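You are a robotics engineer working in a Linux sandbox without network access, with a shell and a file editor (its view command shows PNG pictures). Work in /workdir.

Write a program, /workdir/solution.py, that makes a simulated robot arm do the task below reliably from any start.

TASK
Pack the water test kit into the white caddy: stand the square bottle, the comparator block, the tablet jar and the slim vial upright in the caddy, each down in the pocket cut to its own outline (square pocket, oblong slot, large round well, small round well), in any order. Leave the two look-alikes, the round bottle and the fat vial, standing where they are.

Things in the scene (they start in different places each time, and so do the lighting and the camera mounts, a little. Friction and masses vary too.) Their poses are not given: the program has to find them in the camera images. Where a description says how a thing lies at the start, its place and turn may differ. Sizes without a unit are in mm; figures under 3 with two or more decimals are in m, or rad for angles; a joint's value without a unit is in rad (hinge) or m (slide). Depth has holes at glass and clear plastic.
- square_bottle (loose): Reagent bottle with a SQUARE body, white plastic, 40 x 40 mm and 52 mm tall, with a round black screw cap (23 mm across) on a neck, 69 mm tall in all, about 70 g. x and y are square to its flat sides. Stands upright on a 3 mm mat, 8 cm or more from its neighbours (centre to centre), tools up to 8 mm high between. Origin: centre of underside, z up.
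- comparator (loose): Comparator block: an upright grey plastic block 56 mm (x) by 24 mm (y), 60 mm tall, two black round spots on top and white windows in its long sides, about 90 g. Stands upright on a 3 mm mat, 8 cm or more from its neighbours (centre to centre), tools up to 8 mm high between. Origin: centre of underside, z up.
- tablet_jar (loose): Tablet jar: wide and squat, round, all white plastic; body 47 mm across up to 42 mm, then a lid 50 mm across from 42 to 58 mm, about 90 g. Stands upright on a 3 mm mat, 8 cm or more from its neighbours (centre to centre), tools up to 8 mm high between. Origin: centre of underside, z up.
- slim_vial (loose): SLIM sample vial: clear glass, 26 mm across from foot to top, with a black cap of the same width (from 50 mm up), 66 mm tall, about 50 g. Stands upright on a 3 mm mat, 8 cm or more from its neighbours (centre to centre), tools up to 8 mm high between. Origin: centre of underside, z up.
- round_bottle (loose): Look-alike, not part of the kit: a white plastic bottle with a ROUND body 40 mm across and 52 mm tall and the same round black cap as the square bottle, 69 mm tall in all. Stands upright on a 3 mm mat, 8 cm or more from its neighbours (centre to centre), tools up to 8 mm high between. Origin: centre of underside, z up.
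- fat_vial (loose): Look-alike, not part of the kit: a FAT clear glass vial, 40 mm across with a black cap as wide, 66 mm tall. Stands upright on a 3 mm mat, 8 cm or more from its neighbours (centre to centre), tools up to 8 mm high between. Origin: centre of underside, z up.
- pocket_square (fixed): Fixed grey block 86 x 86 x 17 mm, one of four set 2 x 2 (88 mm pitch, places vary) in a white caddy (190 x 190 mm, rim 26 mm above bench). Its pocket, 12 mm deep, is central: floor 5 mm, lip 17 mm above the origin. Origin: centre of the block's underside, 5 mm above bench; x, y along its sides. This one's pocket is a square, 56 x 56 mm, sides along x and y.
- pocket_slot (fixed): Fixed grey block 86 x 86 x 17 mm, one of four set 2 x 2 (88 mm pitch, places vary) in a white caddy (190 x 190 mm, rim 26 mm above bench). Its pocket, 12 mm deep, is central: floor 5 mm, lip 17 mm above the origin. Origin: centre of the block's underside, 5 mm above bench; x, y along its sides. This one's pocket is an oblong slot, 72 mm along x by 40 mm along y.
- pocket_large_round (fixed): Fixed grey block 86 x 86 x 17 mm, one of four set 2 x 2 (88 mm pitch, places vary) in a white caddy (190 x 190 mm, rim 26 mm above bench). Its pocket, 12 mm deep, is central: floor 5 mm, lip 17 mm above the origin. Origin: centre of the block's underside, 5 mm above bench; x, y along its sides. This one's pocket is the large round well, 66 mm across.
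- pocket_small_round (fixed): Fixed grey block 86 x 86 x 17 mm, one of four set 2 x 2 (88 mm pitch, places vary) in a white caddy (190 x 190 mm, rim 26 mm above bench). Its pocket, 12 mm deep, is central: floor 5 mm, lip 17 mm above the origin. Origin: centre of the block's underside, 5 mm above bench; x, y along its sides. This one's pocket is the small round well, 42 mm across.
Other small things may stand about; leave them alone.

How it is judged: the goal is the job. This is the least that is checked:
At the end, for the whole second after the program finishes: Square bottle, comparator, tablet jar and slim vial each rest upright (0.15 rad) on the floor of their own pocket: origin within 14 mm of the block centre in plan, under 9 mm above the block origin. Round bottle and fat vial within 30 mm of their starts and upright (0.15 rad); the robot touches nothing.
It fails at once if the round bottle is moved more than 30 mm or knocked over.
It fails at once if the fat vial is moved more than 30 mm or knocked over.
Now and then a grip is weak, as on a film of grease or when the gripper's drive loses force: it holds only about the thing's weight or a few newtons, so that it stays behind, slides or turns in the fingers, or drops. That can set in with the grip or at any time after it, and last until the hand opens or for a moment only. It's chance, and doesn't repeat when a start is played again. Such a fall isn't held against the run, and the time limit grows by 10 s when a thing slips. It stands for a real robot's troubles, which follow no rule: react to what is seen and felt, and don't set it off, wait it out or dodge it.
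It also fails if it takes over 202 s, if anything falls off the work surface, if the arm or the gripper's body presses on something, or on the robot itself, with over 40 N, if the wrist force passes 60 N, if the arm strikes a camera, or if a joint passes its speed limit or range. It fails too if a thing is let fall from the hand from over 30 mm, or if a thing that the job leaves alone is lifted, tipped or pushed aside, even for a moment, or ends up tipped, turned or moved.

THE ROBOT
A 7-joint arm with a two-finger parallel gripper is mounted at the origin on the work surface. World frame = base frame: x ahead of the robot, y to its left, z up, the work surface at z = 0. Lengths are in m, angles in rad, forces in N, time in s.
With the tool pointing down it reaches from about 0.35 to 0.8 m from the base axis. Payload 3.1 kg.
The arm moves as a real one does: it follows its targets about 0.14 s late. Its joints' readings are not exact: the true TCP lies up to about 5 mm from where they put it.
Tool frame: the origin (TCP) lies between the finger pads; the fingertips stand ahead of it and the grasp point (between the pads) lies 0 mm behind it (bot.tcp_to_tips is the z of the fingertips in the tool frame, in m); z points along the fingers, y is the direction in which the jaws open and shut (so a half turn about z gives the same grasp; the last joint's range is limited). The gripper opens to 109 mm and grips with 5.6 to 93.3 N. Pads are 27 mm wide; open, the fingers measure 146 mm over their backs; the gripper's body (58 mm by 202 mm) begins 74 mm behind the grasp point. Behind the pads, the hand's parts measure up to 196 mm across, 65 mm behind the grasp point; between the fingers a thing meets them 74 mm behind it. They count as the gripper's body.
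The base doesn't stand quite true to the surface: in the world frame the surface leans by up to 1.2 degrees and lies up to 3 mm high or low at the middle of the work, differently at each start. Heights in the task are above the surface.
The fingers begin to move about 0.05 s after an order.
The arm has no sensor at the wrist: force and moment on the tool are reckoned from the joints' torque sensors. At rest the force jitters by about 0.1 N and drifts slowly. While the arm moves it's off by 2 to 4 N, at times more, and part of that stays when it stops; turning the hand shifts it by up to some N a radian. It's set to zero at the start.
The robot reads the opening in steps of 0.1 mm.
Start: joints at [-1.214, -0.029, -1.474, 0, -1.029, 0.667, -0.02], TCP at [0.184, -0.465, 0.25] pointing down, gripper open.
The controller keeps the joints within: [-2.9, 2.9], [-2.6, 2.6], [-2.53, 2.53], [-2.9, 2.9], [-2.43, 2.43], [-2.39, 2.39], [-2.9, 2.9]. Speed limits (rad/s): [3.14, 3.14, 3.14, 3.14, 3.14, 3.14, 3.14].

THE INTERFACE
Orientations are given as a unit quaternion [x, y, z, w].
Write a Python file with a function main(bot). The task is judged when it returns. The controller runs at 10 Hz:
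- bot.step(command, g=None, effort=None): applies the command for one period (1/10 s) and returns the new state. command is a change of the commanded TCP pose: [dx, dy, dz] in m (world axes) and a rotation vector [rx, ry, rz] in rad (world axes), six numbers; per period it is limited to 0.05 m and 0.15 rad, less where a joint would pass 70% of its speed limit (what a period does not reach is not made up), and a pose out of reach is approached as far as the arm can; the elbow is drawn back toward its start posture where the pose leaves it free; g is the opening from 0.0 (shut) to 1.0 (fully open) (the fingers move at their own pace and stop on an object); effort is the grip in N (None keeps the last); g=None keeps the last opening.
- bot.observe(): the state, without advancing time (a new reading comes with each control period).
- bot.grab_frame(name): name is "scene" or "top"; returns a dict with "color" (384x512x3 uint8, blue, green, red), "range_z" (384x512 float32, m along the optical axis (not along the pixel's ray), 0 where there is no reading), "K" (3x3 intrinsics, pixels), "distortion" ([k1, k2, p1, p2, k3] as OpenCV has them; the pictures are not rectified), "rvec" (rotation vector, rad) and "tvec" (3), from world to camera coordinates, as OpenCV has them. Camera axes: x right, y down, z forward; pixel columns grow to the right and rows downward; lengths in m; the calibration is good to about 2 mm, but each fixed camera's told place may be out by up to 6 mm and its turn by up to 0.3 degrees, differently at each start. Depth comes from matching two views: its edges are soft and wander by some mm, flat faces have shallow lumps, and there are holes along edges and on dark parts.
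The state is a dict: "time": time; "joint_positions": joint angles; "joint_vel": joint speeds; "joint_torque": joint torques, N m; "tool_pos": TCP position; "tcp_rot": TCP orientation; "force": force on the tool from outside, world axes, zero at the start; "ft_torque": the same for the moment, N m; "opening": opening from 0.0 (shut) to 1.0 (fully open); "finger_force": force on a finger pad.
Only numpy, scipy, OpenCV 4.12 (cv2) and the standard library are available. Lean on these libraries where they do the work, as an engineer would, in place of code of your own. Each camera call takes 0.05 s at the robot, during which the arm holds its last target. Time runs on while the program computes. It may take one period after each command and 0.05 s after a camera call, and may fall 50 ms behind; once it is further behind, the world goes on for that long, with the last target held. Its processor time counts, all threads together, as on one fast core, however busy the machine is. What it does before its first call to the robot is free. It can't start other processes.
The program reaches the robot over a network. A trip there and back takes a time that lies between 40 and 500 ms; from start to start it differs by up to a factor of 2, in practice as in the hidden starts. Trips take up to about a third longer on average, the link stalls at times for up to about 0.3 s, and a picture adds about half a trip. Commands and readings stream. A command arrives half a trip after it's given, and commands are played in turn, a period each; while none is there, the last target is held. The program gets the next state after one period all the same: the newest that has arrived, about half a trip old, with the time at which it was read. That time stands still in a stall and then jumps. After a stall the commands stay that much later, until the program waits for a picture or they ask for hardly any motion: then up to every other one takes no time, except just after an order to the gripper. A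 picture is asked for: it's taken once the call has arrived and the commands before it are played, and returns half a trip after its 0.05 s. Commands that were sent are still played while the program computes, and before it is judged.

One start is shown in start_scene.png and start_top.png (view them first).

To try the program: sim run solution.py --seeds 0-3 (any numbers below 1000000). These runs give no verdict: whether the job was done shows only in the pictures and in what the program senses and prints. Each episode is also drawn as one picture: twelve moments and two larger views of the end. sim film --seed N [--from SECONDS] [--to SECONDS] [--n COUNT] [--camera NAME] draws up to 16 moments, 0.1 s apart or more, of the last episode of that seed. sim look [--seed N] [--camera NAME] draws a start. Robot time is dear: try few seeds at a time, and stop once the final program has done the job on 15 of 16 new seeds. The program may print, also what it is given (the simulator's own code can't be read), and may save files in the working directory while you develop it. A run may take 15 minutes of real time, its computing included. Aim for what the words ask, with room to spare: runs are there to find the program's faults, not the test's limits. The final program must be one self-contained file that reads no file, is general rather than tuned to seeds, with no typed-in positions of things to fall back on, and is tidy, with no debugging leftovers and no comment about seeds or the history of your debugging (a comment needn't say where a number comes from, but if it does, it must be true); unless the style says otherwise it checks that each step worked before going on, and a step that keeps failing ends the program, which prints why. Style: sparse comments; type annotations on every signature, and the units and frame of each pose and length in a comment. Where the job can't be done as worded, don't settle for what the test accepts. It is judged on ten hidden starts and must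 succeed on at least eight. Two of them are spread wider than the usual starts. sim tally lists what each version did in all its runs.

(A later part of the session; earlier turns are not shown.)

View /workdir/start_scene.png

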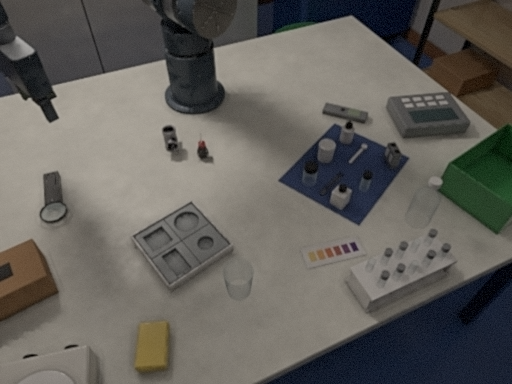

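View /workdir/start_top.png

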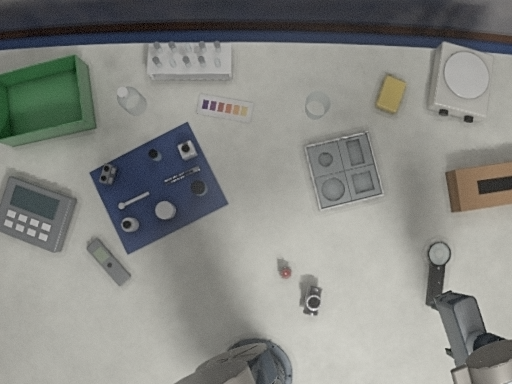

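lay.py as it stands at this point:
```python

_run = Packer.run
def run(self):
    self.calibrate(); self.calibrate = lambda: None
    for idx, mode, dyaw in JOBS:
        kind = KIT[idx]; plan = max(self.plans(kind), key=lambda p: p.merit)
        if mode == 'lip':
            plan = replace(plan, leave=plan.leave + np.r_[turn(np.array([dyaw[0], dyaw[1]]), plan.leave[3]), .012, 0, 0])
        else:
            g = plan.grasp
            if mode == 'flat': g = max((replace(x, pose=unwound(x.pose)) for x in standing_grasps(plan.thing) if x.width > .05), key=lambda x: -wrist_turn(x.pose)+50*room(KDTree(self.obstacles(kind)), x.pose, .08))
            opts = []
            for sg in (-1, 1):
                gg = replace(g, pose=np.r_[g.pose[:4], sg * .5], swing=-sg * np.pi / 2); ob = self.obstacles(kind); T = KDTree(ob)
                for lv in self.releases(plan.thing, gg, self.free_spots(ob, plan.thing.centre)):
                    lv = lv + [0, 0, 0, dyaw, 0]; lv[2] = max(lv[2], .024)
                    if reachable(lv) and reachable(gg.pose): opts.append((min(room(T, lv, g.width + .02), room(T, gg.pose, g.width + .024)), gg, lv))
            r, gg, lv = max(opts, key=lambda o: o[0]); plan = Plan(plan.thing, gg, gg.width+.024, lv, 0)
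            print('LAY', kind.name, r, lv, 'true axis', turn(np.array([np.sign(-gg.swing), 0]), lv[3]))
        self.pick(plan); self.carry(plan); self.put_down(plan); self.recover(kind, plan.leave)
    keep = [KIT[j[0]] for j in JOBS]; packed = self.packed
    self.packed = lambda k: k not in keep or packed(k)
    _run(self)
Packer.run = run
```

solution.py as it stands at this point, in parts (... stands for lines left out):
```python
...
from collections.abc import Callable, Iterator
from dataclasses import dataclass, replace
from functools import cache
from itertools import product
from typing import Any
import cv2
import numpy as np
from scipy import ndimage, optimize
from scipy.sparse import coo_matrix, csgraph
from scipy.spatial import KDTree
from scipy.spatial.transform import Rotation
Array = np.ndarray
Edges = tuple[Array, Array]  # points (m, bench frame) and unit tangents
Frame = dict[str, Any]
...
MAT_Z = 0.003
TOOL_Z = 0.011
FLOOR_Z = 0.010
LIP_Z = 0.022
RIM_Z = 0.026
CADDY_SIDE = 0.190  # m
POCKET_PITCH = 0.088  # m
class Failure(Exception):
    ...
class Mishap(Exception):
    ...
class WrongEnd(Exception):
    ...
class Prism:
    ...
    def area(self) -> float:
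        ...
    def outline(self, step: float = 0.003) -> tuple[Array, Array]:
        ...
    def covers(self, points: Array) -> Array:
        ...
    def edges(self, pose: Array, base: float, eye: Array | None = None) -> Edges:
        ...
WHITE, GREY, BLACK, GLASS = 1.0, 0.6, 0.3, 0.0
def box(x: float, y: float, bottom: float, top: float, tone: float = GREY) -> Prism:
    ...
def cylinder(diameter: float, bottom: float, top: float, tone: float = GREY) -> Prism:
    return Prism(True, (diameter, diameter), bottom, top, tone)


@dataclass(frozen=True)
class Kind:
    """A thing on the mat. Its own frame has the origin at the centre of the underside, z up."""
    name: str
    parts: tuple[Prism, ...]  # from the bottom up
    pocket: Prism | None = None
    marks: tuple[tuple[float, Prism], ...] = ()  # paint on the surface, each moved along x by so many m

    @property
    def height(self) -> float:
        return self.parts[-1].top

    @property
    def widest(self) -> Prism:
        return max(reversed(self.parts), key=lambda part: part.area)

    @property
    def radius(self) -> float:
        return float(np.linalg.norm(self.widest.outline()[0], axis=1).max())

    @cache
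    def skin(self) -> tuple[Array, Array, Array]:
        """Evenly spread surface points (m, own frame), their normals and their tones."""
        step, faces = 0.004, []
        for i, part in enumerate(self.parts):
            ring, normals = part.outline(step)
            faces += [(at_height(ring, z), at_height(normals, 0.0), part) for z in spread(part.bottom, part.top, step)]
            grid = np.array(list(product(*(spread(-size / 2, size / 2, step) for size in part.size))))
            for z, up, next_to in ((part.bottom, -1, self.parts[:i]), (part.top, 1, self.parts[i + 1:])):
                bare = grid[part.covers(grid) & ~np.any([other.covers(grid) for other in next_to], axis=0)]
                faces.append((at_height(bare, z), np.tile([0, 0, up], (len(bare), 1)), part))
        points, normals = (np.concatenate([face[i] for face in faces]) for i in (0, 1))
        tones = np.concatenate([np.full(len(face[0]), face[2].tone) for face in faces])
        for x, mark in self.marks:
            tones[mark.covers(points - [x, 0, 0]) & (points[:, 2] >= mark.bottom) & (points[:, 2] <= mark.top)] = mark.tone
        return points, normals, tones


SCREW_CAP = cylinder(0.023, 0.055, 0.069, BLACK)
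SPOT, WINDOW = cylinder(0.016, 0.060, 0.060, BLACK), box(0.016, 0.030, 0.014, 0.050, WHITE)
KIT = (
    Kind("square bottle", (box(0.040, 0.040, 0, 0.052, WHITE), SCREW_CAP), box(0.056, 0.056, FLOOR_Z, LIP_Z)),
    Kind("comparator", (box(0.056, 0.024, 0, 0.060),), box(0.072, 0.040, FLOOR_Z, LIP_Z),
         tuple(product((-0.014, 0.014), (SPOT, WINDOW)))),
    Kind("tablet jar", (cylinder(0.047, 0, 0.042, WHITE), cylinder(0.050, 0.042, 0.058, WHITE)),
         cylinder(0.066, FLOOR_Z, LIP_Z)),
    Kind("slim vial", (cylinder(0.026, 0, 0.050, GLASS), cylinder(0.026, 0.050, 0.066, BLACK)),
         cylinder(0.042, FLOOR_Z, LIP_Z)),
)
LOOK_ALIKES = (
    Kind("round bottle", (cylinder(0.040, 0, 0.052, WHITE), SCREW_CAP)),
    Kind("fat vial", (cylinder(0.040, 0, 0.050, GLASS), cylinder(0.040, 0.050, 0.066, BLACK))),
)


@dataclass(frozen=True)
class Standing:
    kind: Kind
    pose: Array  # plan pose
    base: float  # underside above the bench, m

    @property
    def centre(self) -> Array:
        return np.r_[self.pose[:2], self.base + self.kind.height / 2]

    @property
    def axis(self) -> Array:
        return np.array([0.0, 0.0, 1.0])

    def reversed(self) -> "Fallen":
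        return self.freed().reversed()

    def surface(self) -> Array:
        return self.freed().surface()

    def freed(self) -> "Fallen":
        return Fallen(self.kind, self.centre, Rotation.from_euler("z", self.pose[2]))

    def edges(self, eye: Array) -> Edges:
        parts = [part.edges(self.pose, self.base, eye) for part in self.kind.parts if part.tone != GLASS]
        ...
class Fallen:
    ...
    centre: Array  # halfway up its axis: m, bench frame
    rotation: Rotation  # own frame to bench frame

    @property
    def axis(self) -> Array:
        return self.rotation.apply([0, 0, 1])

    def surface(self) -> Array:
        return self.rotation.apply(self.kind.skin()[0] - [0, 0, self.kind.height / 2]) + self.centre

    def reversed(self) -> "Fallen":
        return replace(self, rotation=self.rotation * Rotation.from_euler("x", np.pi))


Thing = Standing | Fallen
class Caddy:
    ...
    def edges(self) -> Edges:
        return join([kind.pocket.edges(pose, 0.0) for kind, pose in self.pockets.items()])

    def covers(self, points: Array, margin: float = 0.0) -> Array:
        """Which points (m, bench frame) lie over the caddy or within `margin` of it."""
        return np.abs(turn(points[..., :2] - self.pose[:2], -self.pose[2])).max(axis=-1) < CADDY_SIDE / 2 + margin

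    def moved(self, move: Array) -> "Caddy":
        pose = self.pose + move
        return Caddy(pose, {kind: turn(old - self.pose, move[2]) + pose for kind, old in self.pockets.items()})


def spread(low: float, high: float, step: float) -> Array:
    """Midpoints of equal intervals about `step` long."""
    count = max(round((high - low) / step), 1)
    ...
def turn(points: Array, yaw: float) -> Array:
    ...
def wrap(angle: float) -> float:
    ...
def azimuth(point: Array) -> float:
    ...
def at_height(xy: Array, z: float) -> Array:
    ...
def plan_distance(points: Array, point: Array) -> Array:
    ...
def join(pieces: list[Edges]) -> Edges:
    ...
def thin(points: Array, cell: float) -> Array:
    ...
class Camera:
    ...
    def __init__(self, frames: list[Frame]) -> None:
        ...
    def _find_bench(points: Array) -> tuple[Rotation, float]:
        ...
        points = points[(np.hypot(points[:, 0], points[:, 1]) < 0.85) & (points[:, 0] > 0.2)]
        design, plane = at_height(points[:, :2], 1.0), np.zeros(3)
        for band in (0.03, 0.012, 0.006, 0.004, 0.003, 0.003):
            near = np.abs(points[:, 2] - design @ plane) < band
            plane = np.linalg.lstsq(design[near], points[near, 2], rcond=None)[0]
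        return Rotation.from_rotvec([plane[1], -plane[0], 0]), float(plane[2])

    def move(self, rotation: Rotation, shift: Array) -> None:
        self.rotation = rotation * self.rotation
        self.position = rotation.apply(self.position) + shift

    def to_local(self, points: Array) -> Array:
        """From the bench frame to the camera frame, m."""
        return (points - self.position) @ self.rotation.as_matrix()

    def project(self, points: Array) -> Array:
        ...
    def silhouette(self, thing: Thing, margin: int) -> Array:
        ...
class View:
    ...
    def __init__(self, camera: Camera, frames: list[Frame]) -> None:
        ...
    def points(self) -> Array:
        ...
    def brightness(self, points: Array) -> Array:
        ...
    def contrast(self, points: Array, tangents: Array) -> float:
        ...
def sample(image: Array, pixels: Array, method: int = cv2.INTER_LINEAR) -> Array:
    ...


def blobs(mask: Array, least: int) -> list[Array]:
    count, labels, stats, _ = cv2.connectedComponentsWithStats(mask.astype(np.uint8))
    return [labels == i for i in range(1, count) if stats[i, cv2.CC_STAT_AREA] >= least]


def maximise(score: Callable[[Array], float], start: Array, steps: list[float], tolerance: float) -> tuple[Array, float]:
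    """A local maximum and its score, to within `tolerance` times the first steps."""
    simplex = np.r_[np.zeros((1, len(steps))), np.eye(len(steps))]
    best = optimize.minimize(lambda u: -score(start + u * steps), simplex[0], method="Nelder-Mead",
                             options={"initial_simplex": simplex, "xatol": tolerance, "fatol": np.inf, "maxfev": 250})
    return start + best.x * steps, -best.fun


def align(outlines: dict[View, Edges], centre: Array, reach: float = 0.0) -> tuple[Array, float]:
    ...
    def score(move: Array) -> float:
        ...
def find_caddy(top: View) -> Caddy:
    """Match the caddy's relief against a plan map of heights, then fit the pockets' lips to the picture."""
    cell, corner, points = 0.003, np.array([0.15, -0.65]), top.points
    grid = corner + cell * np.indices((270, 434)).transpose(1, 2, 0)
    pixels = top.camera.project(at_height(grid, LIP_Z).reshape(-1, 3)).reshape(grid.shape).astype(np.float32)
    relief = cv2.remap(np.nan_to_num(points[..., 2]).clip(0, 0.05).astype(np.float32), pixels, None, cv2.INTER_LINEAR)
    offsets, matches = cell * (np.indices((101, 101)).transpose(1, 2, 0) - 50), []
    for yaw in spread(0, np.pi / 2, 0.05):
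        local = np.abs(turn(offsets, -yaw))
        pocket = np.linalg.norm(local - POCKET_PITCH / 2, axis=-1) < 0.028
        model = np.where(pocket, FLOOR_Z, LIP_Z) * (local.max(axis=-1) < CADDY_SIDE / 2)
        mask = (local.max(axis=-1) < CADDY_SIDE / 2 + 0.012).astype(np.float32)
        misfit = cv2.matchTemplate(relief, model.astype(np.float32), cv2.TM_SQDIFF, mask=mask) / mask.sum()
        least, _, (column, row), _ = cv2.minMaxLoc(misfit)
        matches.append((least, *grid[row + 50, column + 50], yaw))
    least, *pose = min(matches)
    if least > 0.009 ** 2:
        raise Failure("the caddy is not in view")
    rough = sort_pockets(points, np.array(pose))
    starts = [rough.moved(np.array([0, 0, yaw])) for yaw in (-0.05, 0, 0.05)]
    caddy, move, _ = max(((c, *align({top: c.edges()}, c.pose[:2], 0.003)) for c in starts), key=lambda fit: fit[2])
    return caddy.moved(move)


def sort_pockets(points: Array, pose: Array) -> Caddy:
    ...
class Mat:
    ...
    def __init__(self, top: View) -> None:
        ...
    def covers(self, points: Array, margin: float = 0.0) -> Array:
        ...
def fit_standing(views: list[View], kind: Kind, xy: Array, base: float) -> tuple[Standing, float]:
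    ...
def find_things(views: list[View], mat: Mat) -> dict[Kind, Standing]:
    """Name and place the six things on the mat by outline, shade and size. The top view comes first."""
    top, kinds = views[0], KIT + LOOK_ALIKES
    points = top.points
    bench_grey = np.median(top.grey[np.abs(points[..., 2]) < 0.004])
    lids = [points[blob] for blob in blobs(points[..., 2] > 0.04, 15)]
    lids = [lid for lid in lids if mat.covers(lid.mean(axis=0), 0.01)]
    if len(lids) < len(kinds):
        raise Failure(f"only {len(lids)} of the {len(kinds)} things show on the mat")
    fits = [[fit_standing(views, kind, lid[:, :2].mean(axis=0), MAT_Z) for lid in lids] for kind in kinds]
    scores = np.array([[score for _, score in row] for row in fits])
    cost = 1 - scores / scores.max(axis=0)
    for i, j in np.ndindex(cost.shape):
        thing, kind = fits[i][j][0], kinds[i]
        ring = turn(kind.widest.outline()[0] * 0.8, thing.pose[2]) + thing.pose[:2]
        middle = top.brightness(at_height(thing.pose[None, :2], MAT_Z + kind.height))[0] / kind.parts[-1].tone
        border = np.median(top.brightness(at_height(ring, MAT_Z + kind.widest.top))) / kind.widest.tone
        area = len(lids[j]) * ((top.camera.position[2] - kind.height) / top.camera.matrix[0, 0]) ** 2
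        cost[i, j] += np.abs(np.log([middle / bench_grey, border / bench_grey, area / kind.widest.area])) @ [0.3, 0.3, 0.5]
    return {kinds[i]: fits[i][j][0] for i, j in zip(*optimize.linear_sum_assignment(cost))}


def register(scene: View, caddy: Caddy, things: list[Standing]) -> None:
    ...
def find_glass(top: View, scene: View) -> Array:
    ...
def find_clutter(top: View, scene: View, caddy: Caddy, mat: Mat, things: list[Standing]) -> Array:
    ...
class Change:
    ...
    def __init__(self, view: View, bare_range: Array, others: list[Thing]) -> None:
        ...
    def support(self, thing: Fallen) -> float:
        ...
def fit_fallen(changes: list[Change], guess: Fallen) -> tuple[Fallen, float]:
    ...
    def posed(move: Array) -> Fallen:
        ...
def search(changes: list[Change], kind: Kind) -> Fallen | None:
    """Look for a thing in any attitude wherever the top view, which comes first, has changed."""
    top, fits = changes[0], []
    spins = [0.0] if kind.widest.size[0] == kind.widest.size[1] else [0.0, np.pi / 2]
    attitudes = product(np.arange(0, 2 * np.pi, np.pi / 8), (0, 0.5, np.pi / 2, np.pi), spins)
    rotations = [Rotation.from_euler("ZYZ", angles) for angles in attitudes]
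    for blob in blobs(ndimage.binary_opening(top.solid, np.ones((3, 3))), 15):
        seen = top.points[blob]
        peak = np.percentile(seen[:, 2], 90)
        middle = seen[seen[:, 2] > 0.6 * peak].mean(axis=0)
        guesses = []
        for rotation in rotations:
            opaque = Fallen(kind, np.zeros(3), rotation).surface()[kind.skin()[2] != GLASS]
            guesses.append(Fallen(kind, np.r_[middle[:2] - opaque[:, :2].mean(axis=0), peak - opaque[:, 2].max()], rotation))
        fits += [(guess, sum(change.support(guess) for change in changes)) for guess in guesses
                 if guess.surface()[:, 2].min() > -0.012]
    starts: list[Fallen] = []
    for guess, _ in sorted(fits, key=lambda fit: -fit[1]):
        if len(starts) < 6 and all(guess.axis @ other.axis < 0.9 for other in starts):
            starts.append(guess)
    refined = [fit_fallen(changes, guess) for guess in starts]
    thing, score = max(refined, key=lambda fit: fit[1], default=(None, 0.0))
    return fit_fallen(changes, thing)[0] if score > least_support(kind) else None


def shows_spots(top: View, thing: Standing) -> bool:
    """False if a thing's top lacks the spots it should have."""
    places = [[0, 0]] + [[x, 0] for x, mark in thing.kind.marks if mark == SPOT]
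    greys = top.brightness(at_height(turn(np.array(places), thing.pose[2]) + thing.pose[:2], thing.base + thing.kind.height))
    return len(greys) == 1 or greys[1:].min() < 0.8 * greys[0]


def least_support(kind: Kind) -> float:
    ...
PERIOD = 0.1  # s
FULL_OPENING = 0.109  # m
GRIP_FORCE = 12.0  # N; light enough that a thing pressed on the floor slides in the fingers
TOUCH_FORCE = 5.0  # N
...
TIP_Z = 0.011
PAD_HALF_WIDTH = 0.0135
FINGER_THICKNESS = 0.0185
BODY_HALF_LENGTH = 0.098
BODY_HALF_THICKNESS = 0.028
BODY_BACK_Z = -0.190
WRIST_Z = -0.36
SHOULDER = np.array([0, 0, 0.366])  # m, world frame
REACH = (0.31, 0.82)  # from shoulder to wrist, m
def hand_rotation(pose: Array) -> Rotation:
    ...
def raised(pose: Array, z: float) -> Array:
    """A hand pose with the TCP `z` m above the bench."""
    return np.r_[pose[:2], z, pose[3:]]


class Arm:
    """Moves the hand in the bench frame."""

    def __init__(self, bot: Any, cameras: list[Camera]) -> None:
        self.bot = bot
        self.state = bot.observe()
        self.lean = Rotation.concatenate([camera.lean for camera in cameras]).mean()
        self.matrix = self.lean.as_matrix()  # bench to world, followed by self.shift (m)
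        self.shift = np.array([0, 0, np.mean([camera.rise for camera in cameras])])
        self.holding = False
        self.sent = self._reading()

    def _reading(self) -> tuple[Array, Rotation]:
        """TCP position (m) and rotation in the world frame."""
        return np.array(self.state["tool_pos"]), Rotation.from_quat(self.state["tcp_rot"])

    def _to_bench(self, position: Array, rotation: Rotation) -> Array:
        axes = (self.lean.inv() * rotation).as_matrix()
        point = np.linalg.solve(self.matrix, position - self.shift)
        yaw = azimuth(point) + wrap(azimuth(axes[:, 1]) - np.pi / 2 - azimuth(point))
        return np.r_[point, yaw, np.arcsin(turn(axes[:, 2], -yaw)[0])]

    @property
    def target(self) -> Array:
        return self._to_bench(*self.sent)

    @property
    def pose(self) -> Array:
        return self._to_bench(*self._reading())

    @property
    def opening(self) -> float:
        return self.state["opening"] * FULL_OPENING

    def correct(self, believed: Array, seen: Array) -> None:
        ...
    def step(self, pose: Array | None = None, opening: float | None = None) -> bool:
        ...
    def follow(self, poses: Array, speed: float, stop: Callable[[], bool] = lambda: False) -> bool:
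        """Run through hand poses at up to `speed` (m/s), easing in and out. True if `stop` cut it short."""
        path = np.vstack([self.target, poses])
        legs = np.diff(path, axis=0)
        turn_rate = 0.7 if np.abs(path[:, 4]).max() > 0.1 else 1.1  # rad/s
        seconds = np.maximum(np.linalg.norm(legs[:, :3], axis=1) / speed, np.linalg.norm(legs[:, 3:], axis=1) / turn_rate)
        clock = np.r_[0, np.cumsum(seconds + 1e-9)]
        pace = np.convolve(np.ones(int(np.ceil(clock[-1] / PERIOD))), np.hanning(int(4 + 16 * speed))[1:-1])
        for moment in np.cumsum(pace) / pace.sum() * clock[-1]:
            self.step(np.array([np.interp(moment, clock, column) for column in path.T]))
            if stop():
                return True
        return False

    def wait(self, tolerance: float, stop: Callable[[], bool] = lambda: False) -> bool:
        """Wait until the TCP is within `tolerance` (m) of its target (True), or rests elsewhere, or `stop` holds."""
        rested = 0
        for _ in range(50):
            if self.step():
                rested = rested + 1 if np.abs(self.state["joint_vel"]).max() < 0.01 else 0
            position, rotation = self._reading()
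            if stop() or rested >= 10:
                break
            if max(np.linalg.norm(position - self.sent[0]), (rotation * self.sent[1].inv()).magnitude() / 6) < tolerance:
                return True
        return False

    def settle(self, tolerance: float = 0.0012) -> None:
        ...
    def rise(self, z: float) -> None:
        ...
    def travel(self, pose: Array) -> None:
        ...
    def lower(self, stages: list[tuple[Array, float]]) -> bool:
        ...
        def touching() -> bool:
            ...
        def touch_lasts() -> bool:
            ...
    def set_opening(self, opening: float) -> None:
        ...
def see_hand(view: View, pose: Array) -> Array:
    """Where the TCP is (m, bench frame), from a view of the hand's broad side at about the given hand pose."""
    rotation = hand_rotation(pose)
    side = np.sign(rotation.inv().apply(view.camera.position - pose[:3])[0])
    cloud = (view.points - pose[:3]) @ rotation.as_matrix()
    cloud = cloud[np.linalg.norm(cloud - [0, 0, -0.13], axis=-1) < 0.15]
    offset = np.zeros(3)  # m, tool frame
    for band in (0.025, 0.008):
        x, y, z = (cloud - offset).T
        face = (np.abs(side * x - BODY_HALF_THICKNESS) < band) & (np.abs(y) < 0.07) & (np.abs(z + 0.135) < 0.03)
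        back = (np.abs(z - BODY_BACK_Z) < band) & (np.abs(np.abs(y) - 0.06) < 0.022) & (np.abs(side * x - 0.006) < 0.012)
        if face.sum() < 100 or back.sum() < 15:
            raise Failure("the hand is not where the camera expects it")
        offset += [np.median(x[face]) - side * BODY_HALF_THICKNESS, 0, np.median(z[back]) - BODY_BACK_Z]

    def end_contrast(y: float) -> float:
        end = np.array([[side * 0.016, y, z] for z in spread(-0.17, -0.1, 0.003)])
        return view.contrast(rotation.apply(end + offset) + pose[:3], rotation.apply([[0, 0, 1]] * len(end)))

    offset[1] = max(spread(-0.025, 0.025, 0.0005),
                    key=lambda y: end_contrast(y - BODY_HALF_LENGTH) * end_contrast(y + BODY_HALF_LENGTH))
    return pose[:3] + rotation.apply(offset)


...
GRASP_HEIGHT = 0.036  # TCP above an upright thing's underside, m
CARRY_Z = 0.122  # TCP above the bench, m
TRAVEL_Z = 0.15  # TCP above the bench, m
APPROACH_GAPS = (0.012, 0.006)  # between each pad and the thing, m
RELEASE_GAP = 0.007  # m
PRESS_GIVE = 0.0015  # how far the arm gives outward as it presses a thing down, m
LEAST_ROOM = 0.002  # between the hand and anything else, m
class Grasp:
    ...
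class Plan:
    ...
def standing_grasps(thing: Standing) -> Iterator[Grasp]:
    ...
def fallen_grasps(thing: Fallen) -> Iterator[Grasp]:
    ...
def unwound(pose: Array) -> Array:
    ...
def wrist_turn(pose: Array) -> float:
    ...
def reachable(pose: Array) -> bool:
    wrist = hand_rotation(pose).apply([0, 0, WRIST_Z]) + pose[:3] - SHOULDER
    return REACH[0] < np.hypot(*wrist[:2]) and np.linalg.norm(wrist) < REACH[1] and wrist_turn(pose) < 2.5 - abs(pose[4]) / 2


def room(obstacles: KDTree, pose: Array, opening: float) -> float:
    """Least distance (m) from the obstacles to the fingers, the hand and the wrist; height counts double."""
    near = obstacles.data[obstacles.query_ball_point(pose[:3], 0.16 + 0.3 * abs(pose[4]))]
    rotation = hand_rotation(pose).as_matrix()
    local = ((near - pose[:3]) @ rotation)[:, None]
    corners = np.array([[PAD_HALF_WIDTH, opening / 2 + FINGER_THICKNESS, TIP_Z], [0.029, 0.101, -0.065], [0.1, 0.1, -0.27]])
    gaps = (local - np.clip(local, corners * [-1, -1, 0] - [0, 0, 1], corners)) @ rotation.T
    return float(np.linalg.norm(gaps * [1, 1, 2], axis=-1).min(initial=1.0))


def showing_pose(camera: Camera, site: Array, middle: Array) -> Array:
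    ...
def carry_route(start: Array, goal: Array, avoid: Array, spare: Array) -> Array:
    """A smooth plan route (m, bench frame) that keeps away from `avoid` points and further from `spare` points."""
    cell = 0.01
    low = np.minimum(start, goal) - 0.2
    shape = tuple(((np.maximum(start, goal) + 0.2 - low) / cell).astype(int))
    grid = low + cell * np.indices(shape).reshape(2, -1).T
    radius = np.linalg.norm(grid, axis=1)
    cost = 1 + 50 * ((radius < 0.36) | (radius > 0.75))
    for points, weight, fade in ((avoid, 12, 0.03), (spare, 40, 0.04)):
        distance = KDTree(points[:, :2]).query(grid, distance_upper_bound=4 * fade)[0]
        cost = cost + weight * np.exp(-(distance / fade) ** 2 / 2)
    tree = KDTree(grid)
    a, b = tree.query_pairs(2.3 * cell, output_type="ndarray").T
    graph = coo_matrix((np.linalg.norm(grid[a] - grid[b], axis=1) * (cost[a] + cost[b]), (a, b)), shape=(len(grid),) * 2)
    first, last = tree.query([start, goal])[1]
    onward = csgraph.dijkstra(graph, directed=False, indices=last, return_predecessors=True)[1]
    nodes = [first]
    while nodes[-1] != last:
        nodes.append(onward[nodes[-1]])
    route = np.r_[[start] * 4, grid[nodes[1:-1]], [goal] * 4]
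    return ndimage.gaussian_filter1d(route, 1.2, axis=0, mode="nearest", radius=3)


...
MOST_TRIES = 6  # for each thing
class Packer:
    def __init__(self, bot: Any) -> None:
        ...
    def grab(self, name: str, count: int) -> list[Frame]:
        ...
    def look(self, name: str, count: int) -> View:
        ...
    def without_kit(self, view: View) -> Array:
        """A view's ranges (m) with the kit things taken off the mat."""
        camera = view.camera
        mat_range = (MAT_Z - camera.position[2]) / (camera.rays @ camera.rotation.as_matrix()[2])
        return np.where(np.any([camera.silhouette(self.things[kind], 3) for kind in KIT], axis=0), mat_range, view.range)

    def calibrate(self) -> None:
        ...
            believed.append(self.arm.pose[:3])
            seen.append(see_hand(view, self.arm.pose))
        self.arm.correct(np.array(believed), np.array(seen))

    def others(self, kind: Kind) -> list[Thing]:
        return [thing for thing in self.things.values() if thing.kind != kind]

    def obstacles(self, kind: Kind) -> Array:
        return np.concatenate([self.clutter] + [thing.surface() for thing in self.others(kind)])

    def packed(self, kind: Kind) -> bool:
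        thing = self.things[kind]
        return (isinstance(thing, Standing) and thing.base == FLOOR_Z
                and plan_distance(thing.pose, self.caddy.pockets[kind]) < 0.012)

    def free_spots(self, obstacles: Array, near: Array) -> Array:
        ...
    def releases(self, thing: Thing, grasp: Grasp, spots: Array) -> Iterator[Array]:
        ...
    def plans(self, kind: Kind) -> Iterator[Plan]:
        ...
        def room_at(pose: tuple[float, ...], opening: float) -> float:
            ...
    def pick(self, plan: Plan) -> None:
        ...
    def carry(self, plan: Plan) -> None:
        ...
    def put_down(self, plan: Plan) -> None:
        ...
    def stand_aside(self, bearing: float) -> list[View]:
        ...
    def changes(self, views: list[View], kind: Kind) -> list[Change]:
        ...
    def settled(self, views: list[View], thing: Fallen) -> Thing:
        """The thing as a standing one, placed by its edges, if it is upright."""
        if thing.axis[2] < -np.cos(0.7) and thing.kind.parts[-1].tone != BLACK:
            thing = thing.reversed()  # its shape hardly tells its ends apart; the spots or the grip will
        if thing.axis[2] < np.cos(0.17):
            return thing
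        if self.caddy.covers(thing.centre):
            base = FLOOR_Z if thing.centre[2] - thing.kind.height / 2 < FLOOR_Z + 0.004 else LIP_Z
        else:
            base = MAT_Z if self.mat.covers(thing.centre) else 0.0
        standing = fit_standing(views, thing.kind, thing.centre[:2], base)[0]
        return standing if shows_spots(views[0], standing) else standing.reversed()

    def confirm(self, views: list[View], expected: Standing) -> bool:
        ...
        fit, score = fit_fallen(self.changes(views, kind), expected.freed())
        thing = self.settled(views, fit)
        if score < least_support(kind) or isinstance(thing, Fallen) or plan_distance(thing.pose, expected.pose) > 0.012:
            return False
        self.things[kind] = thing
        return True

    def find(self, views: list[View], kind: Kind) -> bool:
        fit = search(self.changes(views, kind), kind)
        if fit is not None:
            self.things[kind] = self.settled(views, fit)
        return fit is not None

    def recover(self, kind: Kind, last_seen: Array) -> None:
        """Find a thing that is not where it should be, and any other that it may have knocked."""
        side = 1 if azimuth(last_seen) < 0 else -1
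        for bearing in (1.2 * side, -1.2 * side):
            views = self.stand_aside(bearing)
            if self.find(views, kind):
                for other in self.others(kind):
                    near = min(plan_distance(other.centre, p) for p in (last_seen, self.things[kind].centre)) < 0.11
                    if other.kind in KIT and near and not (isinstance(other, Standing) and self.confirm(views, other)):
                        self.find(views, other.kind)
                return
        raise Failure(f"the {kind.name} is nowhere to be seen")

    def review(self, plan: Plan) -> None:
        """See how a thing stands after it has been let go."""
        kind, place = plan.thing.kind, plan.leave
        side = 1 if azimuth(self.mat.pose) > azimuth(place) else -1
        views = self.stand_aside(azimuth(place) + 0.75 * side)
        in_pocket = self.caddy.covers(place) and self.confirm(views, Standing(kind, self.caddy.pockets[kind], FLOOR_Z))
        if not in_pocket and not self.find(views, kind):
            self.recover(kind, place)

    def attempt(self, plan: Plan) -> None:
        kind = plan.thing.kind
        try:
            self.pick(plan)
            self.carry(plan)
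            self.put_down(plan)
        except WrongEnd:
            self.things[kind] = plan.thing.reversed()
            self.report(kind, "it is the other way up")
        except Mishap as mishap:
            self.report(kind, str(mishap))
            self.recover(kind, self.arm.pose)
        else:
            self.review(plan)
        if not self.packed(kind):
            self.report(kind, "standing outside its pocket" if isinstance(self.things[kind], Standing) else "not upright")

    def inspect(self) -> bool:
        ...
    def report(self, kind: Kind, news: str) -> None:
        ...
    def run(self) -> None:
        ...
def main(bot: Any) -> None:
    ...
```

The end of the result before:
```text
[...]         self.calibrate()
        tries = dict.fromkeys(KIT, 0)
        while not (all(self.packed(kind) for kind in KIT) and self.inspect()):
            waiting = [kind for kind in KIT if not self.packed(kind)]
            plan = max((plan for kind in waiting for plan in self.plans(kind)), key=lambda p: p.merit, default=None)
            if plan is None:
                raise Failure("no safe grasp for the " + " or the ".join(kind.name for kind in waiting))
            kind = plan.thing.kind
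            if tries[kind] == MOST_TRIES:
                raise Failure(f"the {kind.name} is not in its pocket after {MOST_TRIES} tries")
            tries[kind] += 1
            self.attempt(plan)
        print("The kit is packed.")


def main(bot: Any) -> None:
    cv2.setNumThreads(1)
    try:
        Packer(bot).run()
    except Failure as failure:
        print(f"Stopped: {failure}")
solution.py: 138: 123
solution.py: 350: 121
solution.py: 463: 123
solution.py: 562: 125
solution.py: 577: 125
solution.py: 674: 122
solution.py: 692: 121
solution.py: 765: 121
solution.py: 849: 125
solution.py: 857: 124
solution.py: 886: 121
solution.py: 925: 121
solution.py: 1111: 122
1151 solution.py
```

```bash
cd /workdir; python3 - <<'E'
s=open('solution.py').read()
def R(a,b):
    global s
    assert s.count(a)==1,a
    s=s.replace(a,b)
R('''            tones[mark.covers(points - [x, 0, 0]) & (points[:, 2] >= mark.bottom) & (points[:, 2] <= mark.top)] = mark.tone
''','''            level = (points[:, 2] >= mark.bottom) & (points[:, 2] <= mark.top)
            tones[level & mark.covers(points - [x, 0, 0])] = mark.tone
''')
R('''def maximise(score: Callable[[Array], float], start: Array, steps: list[float], tolerance: float) -> tuple[Array, float]:
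    """A local maximum and its score, to within `tolerance` times the first steps."""''','''def maximise(score: Callable[[Array], float], start: Array, steps: list[float], share: float) -> tuple[Array, float]:
    """A local maximum and its score, to within a share of the first steps."""''')
R('"xatol": tolerance','"xatol": share')
R('''        cost[i, j] += np.abs(np.log([middle / bench_grey, border / bench_grey, area / kind.widest.area])) @ [0.3, 0.3, 0.5]
''','''        ratios = [middle / bench_grey, border / bench_grey, area / kind.widest.area]
        cost[i, j] += np.abs(np.log(ratios)) @ [0.3, 0.3, 0.5]
''')
R('''            guesses.append(Fallen(kind, np.r_[middle[:2] - opaque[:, :2].mean(axis=0), peak - opaque[:, 2].max()], rotation))
''','''            centre = np.r_[middle[:2] - opaque[:, :2].mean(axis=0), peak - opaque[:, 2].max()]
            guesses.append(Fallen(kind, centre, rotation))
''')
R('''    places = [[0, 0]] + [[x, 0] for x, mark in thing.kind.marks if mark == SPOT]
    greys = top.brightness(at_height(turn(np.array(places), thing.pose[2]) + thing.pose[:2], thing.base + thing.kind.height))
''','''    places = np.array([[0, 0]] + [[x, 0] for x, mark in thing.kind.marks if mark == SPOT])
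    greys = top.brightness(at_height(turn(places, thing.pose[2]) + thing.pose[:2], thing.base + thing.kind.height))
''')
R('''        seconds = np.maximum(np.linalg.norm(legs[:, :3], axis=1) / speed, np.linalg.norm(legs[:, 3:], axis=1) / turn_rate)
        clock = np.r_[0, np.cumsum(seconds + 1e-9)]
''','''        lengths, angles = np.linalg.norm(legs[:, :3], axis=1), np.linalg.norm(legs[:, 3:], axis=1)
        clock = np.r_[0, np.cumsum(np.maximum(lengths / speed, angles / turn_rate) + 1e-9)]
''')
R('''            if max(np.linalg.norm(position - self.sent[0]), (rotation * self.sent[1].inv()).magnitude() / 6) < tolerance:
''','''            twist = (rotation * self.sent[1].inv()).magnitude()
            if max(np.linalg.norm(position - self.sent[0]), twist / 6) < tolerance:
''')
R('''        back = (np.abs(z - BODY_BACK_Z) < band) & (np.abs(np.abs(y) - 0.06) < 0.022) & (np.abs(side * x - 0.006) < 0.012)
''','''        beside_wrist = (np.abs(np.abs(y) - 0.06) < 0.022) & (np.abs(side * x - 0.006) < 0.012)
        back = (np.abs(z - BODY_BACK_Z) < band) & beside_wrist
''')
R('''    return REACH[0] < np.hypot(*wrist[:2]) and np.linalg.norm(wrist) < REACH[1] and wrist_turn(pose) < 2.5 - abs(pose[4]) / 2
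''','''    in_reach = REACH[0] < np.hypot(*wrist[:2]) and np.linalg.norm(wrist) < REACH[1]
    return in_reach and wrist_turn(pose) < 2.5 - abs(pose[4]) / 2
''')
R('''    corners = np.array([[PAD_HALF_WIDTH, opening / 2 + FINGER_THICKNESS, TIP_Z], [0.029, 0.101, -0.065], [0.1, 0.1, -0.27]])
''','''    fingers = [PAD_HALF_WIDTH, opening / 2 + FINGER_THICKNESS, TIP_Z]
    corners = np.array([fingers, [0.029, 0.101, -0.065], [0.1, 0.1, -0.27]])  # leading corners: m, tool frame
''')
R('''    graph = coo_matrix((np.linalg.norm(grid[a] - grid[b], axis=1) * (cost[a] + cost[b]), (a, b)), shape=(len(grid),) * 2)
''','''    tolls = np.linalg.norm(grid[a] - grid[b], axis=1) * (cost[a] + cost[b])
    graph = coo_matrix((tolls, (a, b)), shape=(len(grid),) * 2)
''')
R('''        return np.where(np.any([camera.silhouette(self.things[kind], 3) for kind in KIT], axis=0), mat_range, view.range)
''','''        kit = np.any([camera.silhouette(self.things[kind], 3) for kind in KIT], axis=0)
        return np.where(kit, mat_range, view.range)
''')
R('''            self.report(kind, "standing outside its pocket" if isinstance(self.things[kind], Standing) else "not upright")
''','''            upright = isinstance(self.things[kind], Standing)
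            self.report(kind, "standing outside its pocket" if upright else "not upright")
''')
R('''    cell, corner, points = 0.003, np.array([0.15, -0.65]), top.points
    grid = corner + cell * np.indices((270, 434)).transpose(1, 2, 0)
''','''    cell, points = 0.003, top.points  # m
    grid = np.dstack(np.meshgrid(np.arange(0.15, 0.96, cell), np.arange(-0.65, 0.65, cell), indexing="ij"))
''')
R("    cell = 0.01\n","    cell = 0.01  # m\n")
R('"""Find a thing that is not where it should be, and any other that it may have knocked."""','"""Find a thing last seen at a hand pose, and any other that it may have knocked."""')
R('''    def obstacles(self, kind: Kind) -> Array:
''','''    def obstacles(self, kind: Kind) -> Array:
        """Points (m, bench frame) on everything but one thing."""
''')
R('''    def surface(self) -> Array:
        return self.rotation''','''    def surface(self) -> Array:
        """Skin points: m, bench frame."""
        return self.rotation''')
R('''    def centre(self) -> Array:
''','''    def centre(self) -> Array:
        """Halfway up the axis: m, bench frame."""
''')
R('''    def opening(self) -> float:
''','''    def opening(self) -> float:
        """Between the pads, m."""
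''')
R('''    def target(self) -> Array:
''','''    def target(self) -> Array:
        """The hand pose last sent."""
''')
R('''    def pose(self) -> Array:
''','''    def pose(self) -> Array:
        """The hand pose last read."""
''')
R('''    def _to_bench(self, position: Array, rotation: Rotation) -> Array:
''','''    def _to_bench(self, position: Array, rotation: Rotation) -> Array:
        """The hand pose for a TCP position (m) and rotation in the world frame."""
''')
R('''    def move(self, rotation: Rotation, shift: Array) -> None:
''','''    def move(self, rotation: Rotation, shift: Array) -> None:
        """Turn the camera about the bench frame's origin, then shift it (m)."""
''')
R('''    def moved(self, move: Array) -> "Caddy":
''','''    def moved(self, move: Array) -> "Caddy":
        """With a change added to its plan pose."""
''')
open('solution.py','w').write(s)
E
awk 'length>120{print FNR": "length}' solution.py; grep -n "^def \|^class " solution.py | awk -F'[ (:]' '{print $3}' | sort | uniq -d; python3 - <<'E'
import ast
t=ast.parse(open('/workdir/solution.py').read())
for n in ast.walk(t):
    if isinstance(n,ast.FunctionDef) and (n.returns is None or any(a.annotation is None and a.arg!='self' for a in n.args.args)): print('unannotated',n.name)
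E
mk(){ (cat solution.py; echo "JOBS=$2"; sed 's/^    _run(self)/    self.inspect = lambda: True; _run(self)/' lay.py; cat rec.py) > $1.py; }
mk la "[(3,'lay',0.6),(1,'flat',-0.4)]"; mk lb "[(0,'lip',(0.0,0.014)),(2,'lay',0.5)]"
sim run la.py --seeds 13;sim run lb.py --seeds 14
```

```text
seed 13: stopped at 202.01 s: out of time (202.01 s, 12.32 s of it while the program computed)
  peaks (forces smoothed over 0.04 s; joint_speed as a share of its limit): {'wrist_N': 22.79, 'joint_speed': 0.53}
  printed:
    log 582205021
    LAY slim vial 0.019894049127649128 [ 0.3933 -0.2838  0.024  -1.5958  1.0708] true axis [0.025  0.9997]
    LAY comparator 0.007865455361626791 [0.6631 0.0498 0.024  1.2458 1.0708] true axis [-0.3193 -0.9477]
     83.3 s  comparator: not upright
    106.3 s  comparator: not upright
    129.3 s  comparator: not upright
    152.1 s  comparator: not upright
    178.4 s  comparator: not upright
seed 13 drawn, picture: /workdir/pics/film_31_13.png
1 run
seed 14: ran (154.04 s, 6.17 s of it while the program computed)
  peaks (forces smoothed over 0.04 s; joint_speed as a share of its limit): {'wrist_N': 24.45, 'joint_speed': 0.37}
  printed:
    log 789358337
    LAY tablet jar 0.0 [ 0.4309  0.4664  0.025  -0.2458  1.0708] true axis [-0.9699  0.2433]
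     83.3 s  tablet jar: standing outside its pocket
    131.0 s  square bottle: standing outside its pocket
    The kit is packed.
seed 14 drawn, picture: /workdir/pics/film_32_14.png
1 run
```

```bash
cd /workdir; ls data | tail -30; sim film --seed 13 --from 60 --to 200 --n 16 --camera scene
```

View /workdir/pics/film_31_13.png

```text
e1.pkl
f_1799217148632800527.pkl
f_1799217149010381107.pkl
f_1799217149055122149.pkl
f_1799217149204633236.pkl
f_1799217154466265670.pkl
f_1799217154529892675.pkl
r_423572343.pkl
r_423580586.pkl
r_423592579.pkl
r_423679037.pkl
r_546570491.pkl
r_632699406.pkl
r_763738486.pkl
r_782418091.pkl
r_782469257.pkl
r_789358337.pkl
r_939290055.pkl
r_939290625.pkl
r_939290891.pkl
r_939306565.pkl
r_992246742.pkl
r_997814834.pkl
picture: /workdir/pics/part_0_13.png
```

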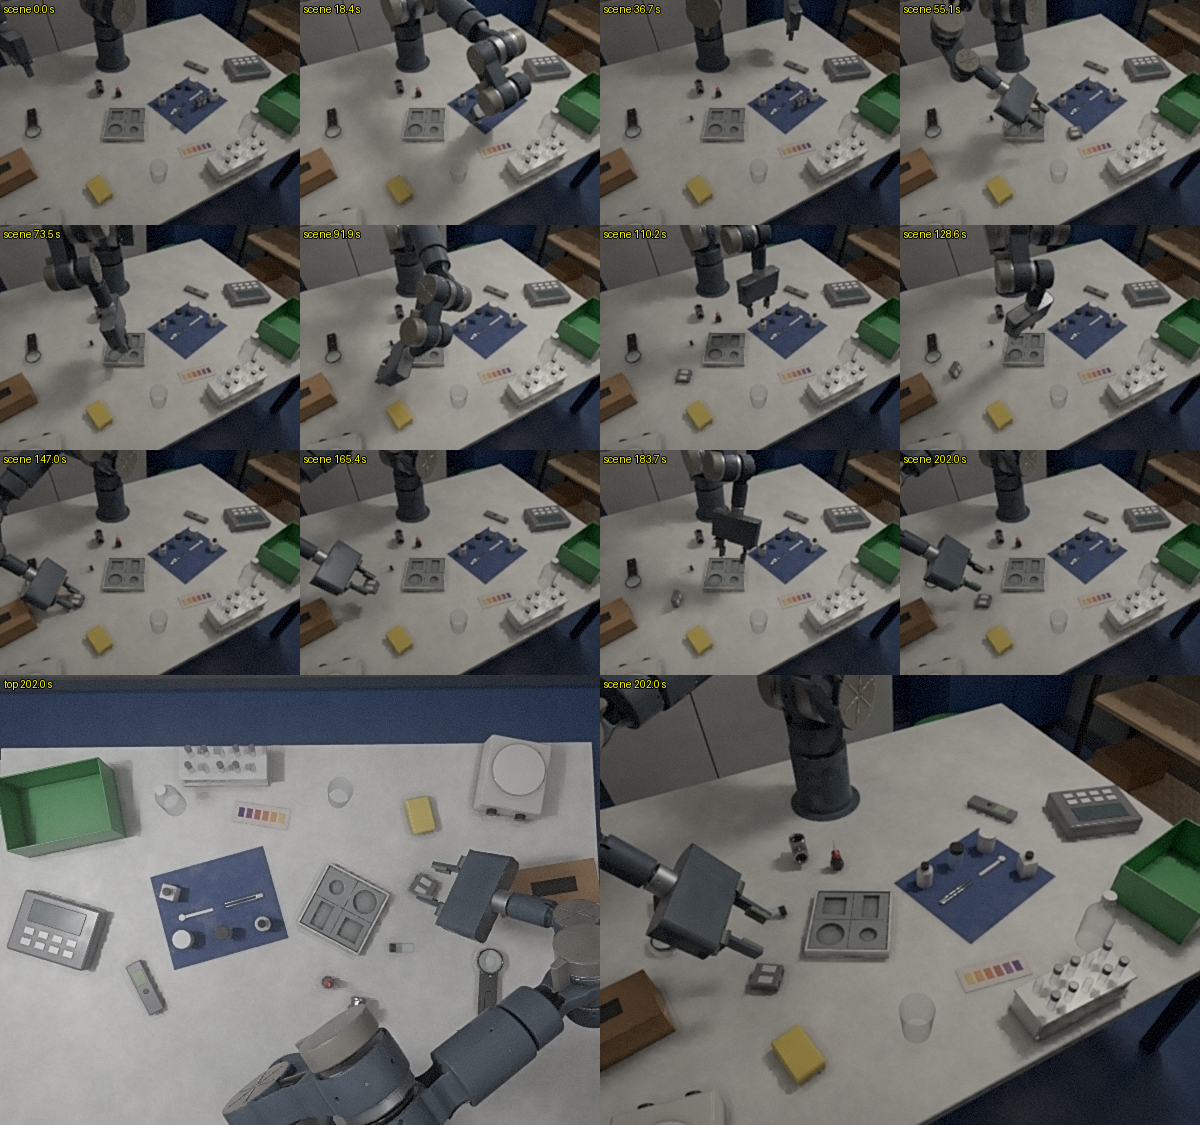

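```bash
cd /workdir; python3 - <<'E'
s=open('solution.py').read()
def R(a,b):
    global s
    assert s.count(a)==1,a
    s=s.replace(a,b)
R('''    @cache
    def skin(''','''    @property
    def ends_alike(self) -> bool:
        """Whether its shape and shade hardly tell its top from its bottom."""
        return self.parts[0].tone == self.parts[-1].tone

    @cache
    def skin(''')
R('''thing.kind.parts[-1].tone != BLACK:
            thing = thing.reversed()  # its shape hardly tells its ends apart; the spots or the grip will''','''thing.kind.ends_alike:
            thing = thing.reversed()  # the spots or the grip will tell if it is upside down''')
R('''    def find(self, views: list[View], kind: Kind) -> bool:
        fit = search(self.changes(views, kind), kind)
        if fit is not None:
            self.things[kind] = self.settled(views, fit)
        return fit is not None
''','''    def find(self, views: list[View], kind: Kind, axis: Array | None = None) -> bool:
        """True, and noted, if a thing shows anywhere. `axis` (bench frame) is the way it was last left pointing."""
        fit = search(self.changes(views, kind), kind)
        if fit is None:
            return False
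        if axis is not None and kind.ends_alike and fit.axis @ axis < -0.5:
            fit = fit.reversed()
        self.things[kind] = self.settled(views, fit)
        return True
''')
R('''        if not in_pocket and not self.find(views, kind):''','''        axis = (hand_rotation(place) * hand_rotation(plan.grasp.pose).inv()).apply(plan.thing.axis)
        if not in_pocket and not self.find(views, kind, axis):''')
open('solution.py','w').write(s)
E
mk(){ (cat solution.py; echo "JOBS=$2"; sed 's/^    _run(self)/    self.inspect = lambda: True; _run(self)/' lay.py; cat rec.py) > $1.py; }
mk la "[(3,'lay',0.6),(1,'flat',-0.4)]"; sim run la.py --seeds 13
```

```text
seed 13: ran (149.27 s, 6.81 s of it while the program computed)
  peaks (forces smoothed over 0.04 s; joint_speed as a share of its limit): {'wrist_N': 25.8, 'joint_speed': 0.49}
  printed:
    log 967181203
    LAY slim vial 0.019894049127649128 [ 0.3933 -0.2838  0.024  -1.5958  1.0708] true axis [0.025  0.9997]
    LAY comparator 0.007865455361626791 [0.6631 0.0498 0.024  1.2458 1.0708] true axis [-0.3193 -0.9477]
     83.4 s  comparator: standing outside its pocket
    128.0 s  slim vial: standing outside its pocket
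    The kit is packed.
seed 13 drawn, picture: /workdir/pics/film_33_13.png
1 run
```

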